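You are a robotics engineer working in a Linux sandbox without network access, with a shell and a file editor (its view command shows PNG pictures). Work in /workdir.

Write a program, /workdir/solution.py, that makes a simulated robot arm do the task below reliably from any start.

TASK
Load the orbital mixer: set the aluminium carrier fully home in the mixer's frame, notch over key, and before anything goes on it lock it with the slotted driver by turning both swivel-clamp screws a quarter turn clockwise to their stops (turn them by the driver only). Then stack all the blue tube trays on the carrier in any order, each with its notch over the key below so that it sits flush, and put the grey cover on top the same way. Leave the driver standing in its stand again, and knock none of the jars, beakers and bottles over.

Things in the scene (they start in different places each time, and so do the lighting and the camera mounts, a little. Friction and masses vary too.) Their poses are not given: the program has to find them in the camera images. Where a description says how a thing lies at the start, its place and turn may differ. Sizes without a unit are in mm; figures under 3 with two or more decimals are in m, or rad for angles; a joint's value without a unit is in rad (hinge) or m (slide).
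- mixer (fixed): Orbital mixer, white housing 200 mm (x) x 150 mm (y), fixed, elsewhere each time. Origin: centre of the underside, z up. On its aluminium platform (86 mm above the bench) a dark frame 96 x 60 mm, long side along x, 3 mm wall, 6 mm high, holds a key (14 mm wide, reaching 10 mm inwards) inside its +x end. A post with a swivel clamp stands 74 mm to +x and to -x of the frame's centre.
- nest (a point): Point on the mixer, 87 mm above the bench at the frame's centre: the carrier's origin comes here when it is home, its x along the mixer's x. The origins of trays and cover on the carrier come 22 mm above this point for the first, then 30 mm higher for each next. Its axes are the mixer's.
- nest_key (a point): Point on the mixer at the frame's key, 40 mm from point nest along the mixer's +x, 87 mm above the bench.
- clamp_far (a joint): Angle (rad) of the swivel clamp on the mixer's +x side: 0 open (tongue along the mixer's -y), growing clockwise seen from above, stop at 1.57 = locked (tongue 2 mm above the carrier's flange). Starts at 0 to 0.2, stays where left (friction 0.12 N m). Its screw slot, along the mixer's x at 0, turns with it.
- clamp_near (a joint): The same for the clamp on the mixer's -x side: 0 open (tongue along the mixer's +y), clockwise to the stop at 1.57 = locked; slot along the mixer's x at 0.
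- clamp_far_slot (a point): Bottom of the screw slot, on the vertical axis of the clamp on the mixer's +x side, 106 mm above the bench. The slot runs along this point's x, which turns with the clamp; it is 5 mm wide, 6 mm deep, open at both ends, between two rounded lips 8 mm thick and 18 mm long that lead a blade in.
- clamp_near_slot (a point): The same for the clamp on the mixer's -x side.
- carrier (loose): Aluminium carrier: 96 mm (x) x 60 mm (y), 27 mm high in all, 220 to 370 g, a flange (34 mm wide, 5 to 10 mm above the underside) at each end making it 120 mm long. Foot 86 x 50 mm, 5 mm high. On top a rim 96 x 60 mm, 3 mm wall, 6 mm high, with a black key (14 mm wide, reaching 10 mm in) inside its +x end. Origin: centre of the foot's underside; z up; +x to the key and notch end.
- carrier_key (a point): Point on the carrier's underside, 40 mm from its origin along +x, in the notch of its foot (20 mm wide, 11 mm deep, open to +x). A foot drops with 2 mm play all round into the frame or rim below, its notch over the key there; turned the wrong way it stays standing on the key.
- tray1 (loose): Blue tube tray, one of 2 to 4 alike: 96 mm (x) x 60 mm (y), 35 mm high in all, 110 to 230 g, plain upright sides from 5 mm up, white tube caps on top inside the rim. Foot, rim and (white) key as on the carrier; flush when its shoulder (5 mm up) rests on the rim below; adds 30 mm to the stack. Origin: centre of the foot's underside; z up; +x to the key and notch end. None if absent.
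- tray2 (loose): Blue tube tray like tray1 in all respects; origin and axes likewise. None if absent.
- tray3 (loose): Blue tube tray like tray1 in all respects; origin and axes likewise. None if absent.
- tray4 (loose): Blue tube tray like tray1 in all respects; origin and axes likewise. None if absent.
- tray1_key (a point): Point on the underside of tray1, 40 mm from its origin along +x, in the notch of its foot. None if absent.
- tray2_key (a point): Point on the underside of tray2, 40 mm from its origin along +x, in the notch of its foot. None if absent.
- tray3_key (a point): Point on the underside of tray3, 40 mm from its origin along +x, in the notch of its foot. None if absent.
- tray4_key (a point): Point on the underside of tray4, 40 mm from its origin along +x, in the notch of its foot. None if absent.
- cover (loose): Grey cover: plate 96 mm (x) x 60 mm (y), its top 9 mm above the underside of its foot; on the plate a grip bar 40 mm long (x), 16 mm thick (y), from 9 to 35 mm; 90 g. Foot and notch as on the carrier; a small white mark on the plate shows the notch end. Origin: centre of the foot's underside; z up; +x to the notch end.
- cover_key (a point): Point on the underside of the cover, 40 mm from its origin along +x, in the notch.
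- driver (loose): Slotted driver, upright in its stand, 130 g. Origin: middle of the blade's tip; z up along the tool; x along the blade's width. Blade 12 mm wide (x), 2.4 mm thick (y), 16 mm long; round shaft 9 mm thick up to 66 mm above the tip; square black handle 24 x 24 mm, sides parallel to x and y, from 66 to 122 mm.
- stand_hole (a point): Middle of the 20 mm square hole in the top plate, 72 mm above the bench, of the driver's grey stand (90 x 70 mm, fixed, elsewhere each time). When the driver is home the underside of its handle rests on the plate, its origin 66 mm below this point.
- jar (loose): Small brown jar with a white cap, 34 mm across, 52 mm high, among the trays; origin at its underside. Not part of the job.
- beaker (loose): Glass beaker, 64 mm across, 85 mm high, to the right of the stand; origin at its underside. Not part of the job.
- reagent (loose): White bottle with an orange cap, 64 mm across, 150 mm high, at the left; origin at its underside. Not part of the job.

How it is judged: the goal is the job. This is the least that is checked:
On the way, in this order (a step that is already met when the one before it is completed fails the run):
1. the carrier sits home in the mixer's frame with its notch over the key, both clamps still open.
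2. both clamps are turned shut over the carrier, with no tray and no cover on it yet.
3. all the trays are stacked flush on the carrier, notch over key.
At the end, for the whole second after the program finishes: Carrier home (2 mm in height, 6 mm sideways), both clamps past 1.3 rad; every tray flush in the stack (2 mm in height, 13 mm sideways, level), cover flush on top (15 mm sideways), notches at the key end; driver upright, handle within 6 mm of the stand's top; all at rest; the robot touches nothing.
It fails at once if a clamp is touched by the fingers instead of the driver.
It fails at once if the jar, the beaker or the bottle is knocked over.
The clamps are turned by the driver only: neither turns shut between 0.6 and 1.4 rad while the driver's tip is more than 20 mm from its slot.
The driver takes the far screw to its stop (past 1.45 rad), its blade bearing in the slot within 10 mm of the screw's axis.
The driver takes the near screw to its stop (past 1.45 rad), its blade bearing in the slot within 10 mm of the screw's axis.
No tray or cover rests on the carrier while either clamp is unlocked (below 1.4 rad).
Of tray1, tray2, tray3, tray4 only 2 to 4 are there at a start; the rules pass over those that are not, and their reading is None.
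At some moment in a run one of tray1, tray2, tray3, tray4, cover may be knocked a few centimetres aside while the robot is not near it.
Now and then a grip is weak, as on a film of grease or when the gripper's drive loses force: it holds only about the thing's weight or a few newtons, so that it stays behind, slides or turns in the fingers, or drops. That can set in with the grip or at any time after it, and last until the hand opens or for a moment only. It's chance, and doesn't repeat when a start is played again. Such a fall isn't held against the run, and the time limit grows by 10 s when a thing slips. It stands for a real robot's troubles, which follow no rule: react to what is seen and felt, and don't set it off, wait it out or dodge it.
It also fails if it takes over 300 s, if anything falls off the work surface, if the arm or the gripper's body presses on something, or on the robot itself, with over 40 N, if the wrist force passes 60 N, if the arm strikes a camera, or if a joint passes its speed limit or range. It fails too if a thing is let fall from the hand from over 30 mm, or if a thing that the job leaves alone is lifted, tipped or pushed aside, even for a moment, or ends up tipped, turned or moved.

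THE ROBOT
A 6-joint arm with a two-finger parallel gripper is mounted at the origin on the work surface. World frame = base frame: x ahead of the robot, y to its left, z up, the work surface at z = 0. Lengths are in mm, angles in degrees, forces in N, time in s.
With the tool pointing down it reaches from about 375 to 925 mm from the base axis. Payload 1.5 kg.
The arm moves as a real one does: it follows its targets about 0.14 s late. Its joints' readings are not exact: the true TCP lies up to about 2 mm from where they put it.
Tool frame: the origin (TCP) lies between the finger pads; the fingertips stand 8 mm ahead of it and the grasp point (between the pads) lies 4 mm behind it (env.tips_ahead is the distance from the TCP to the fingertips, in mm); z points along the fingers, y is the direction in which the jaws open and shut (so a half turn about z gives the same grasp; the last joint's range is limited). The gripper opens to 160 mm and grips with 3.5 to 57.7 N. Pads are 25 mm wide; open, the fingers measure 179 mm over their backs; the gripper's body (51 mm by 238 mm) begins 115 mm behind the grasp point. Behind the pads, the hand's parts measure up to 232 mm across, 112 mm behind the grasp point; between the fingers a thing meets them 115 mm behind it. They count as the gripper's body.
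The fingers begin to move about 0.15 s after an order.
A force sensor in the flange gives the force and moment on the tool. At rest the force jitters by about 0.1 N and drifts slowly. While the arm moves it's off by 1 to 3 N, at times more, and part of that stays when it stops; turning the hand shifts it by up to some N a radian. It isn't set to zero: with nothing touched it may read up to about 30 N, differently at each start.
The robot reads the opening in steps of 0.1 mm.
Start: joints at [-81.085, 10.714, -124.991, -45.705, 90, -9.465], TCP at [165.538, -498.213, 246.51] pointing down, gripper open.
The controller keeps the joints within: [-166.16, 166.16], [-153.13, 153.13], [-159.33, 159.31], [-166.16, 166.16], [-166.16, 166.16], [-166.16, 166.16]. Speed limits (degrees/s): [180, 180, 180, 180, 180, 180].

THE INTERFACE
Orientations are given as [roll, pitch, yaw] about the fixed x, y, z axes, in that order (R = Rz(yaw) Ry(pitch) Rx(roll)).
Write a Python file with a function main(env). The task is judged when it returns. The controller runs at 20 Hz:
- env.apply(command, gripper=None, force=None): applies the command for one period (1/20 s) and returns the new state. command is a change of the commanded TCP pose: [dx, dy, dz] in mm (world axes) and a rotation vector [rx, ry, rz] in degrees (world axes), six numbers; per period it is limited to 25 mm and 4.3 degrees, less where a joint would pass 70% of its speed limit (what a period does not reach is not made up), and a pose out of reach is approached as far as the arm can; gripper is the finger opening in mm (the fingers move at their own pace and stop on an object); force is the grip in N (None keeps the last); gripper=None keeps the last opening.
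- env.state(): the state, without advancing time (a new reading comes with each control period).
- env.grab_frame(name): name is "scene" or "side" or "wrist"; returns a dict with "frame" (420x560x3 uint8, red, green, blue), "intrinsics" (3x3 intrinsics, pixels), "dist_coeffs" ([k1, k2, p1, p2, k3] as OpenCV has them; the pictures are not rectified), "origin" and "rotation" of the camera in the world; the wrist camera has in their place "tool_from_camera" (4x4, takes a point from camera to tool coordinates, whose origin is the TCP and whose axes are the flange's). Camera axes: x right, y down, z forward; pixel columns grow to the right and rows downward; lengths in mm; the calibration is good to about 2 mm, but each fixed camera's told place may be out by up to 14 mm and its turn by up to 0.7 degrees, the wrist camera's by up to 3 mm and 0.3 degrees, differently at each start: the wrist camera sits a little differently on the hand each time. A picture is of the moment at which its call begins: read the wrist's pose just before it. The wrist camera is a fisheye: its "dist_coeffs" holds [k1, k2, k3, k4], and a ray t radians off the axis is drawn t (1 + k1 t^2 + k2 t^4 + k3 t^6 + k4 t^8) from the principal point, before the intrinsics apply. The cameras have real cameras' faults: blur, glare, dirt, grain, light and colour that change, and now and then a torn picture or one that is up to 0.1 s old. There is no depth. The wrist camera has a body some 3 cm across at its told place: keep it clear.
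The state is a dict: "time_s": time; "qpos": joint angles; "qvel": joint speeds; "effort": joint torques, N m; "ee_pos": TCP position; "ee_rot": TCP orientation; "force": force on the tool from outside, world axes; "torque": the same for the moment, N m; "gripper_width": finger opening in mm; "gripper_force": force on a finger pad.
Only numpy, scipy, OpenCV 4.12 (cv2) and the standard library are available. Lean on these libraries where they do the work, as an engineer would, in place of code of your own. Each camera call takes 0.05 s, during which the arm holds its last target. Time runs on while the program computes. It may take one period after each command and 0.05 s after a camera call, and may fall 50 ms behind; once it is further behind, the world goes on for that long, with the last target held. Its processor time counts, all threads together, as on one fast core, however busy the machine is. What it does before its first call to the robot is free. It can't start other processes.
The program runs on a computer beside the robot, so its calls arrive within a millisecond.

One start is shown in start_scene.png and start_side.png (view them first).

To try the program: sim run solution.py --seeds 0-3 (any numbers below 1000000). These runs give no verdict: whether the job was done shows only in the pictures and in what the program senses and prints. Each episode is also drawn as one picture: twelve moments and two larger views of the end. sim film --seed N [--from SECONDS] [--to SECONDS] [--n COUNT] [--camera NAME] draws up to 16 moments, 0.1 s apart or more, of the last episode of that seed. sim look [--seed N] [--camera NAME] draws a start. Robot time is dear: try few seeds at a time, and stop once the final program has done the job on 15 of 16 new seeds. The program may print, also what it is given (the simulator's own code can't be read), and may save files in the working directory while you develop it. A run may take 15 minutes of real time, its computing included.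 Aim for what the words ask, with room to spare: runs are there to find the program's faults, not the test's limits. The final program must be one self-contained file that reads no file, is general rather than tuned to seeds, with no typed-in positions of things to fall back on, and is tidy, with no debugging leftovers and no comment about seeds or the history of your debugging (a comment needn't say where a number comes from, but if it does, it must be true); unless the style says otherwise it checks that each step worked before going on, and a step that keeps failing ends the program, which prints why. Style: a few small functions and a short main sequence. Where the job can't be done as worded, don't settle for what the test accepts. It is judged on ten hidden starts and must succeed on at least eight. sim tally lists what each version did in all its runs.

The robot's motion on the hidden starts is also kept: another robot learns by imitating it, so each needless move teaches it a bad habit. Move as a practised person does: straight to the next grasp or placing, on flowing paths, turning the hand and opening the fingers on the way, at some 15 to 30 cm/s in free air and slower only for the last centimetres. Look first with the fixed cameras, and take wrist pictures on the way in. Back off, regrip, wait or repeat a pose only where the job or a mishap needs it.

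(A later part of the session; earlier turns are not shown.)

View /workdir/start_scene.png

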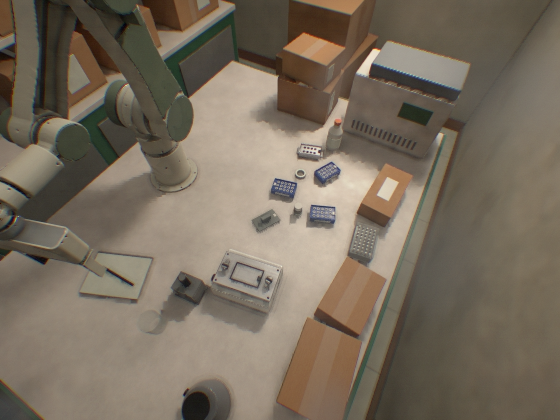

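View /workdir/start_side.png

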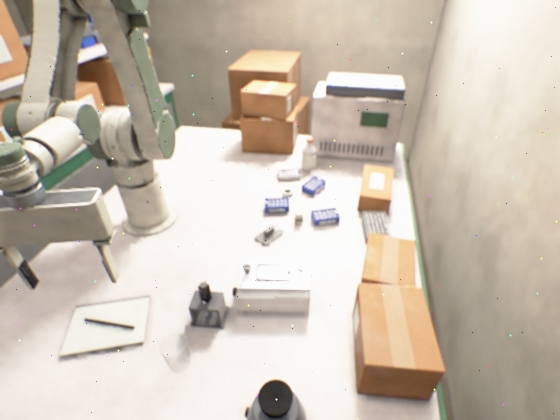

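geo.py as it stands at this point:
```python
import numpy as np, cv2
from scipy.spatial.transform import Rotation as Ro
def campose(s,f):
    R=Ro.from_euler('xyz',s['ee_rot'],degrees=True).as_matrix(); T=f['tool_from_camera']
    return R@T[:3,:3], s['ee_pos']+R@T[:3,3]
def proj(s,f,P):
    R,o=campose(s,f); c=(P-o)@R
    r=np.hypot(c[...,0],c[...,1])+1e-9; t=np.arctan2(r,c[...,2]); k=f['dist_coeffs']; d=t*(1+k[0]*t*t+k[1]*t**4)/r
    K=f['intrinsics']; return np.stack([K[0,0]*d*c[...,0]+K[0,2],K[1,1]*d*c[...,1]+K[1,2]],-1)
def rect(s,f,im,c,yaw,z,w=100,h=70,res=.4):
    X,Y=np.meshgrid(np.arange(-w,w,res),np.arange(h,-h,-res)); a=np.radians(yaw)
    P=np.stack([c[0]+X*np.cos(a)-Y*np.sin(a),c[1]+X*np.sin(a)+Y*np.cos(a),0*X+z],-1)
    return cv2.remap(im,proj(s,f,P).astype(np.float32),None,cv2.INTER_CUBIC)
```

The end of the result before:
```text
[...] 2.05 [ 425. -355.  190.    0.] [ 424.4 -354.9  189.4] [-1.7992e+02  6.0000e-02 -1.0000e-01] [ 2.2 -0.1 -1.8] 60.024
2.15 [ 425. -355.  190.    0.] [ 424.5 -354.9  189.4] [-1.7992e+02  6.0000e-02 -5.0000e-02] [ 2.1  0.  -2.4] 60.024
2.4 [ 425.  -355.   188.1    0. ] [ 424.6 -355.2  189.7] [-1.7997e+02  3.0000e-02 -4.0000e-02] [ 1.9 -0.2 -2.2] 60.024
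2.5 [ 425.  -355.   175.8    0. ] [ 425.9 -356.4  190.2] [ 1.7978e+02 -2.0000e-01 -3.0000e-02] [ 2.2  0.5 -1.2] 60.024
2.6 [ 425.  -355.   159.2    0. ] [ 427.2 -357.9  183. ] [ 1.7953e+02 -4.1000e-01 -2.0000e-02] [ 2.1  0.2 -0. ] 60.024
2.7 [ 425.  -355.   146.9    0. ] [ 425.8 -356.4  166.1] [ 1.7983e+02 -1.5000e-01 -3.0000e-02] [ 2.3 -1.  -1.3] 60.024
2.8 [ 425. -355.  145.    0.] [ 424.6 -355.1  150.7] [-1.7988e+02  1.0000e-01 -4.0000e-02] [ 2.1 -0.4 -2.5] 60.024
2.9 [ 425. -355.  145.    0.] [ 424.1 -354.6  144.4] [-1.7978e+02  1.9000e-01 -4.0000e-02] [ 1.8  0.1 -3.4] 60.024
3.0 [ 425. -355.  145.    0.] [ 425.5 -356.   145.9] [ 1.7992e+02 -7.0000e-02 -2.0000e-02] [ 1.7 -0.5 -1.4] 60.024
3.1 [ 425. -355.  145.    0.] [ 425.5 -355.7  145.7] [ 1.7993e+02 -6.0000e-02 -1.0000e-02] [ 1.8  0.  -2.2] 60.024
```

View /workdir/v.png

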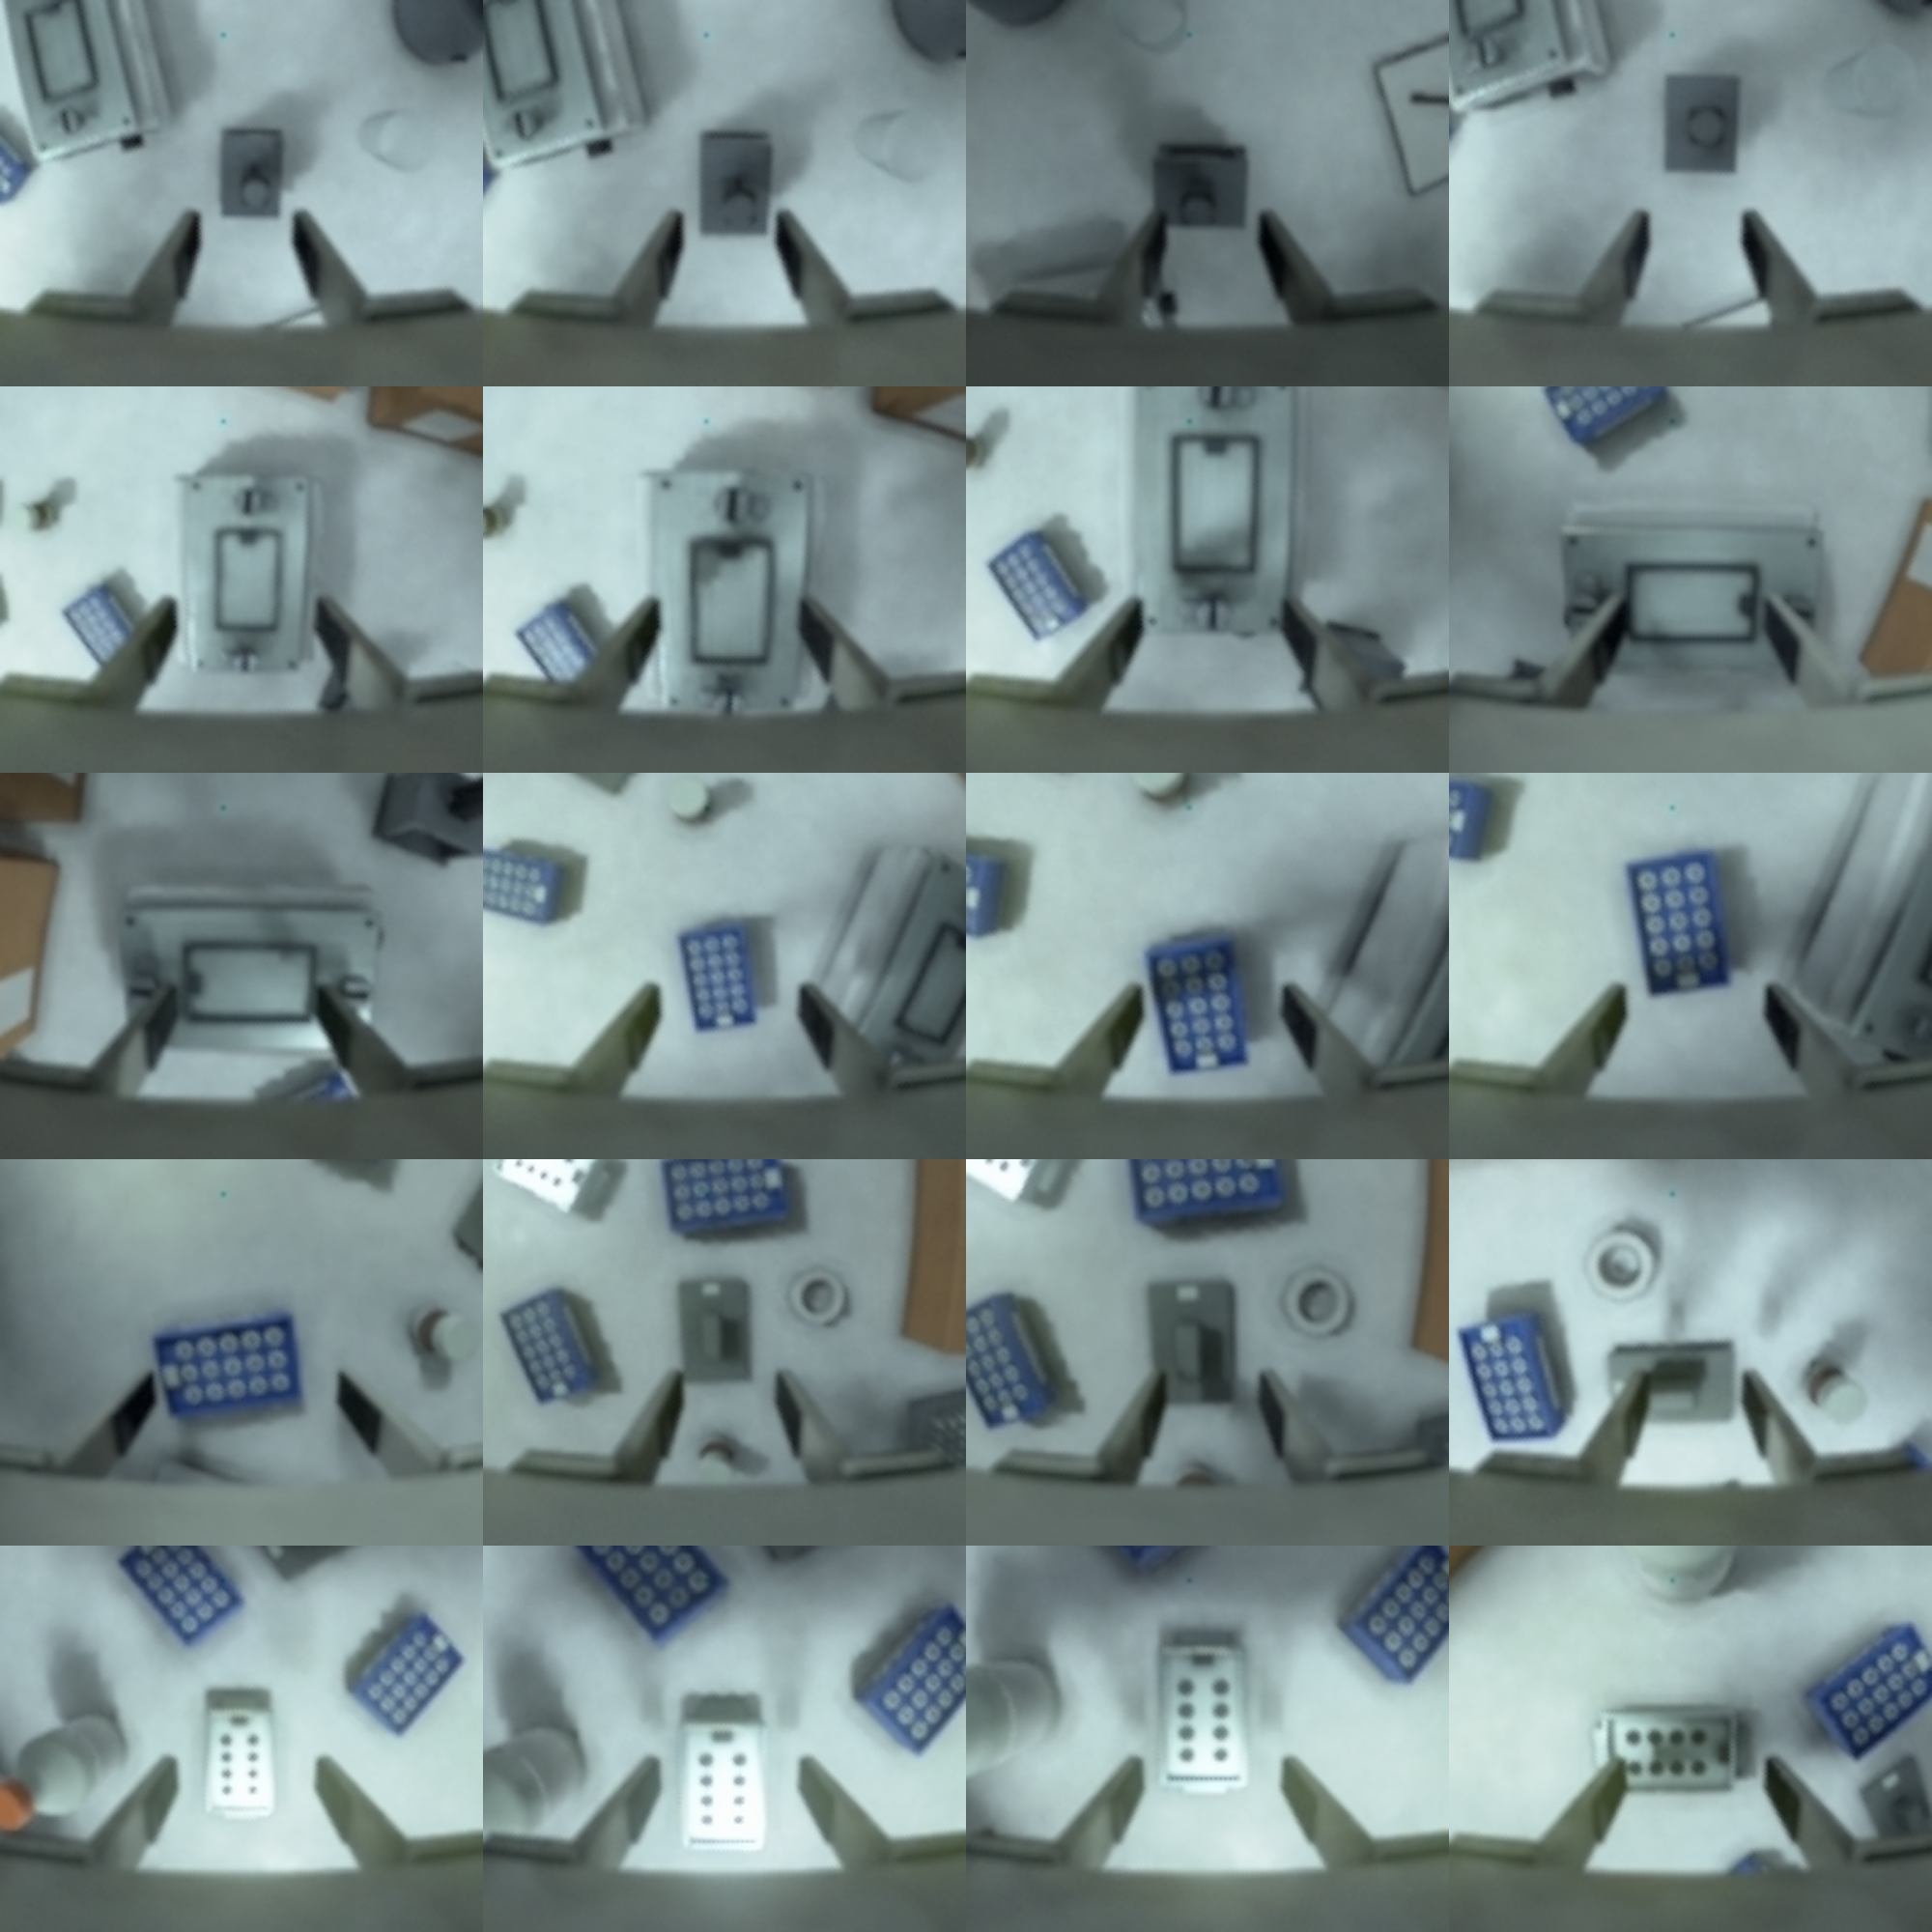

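```bash
cd /workdir; python3 - <<'E'
import pickle,cv2,numpy as np
from geo import *
log,shots=pickle.load(open('d/tour1.pkl','rb'))
def R(i,c,yaw,z,w=100,h=70,res=.31):
    n,s,f=shots[i]; im=np.mean([g['frame'] for g in f],0).astype(np.float32)[...,::-1]
    o=rect(s,f[0],im,c,yaw,z,w,h,res); lo,hi=np.percentile(o,[.2,99.5 if i>3 else 45]); o=np.clip((o-lo)/(hi-lo)*255,0,255).astype(np.uint8)
    o=cv2.resize(o,(645,452))
    for x in range(-w//10*10,w,10):
        for y in range(-h//10*10,h,10): cv2.circle(o,(int((x+w)/2/w*645),int((h-y)/2/h*452)),1 if x or y else 3,(0,0,255),-1)
    return o
ims=[R(1,(425,-365),0,72,70,49),R(3,(425,-365),0,72,70,49),R(2,(425,-365),0,72,70,49),R(5,(572,-178),14,90),R(6,(572,-178),14,90),R(8,(572,-178),14,90),
R(10,(468,-25),220,31,70,49),R(11,(468,-25),220,31,70,49),R(14,(587,190),90,9,70,49),R(17,(435,360),-30,22,70,49),R(18,(435,360),-30,22,70,49),R(19,(435,360),-30,22,70,49)]
cv2.imwrite('v.png',np.vstack([np.hstack(ims[i:i+3]) for i in range(0,12,3)]))
ims=[]
for k in range(12):
    d=pickle.load(open('d/s%d.pkl'%k,'rb'))
    im=np.median([g['frame'] for g in d['side']],0).astype(np.uint8)[235:355,150:330,::-1]
    ims.append(cv2.resize(im,None,fx=3.5,fy=3.5,interpolation=cv2.INTER_CUBIC))
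cv2.imwrite('v0.png',np.vstack([np.hstack(ims[i:i+3]) for i in range(0,12,3)]))
E
```

View /workdir/v.png

View /workdir/v0.png

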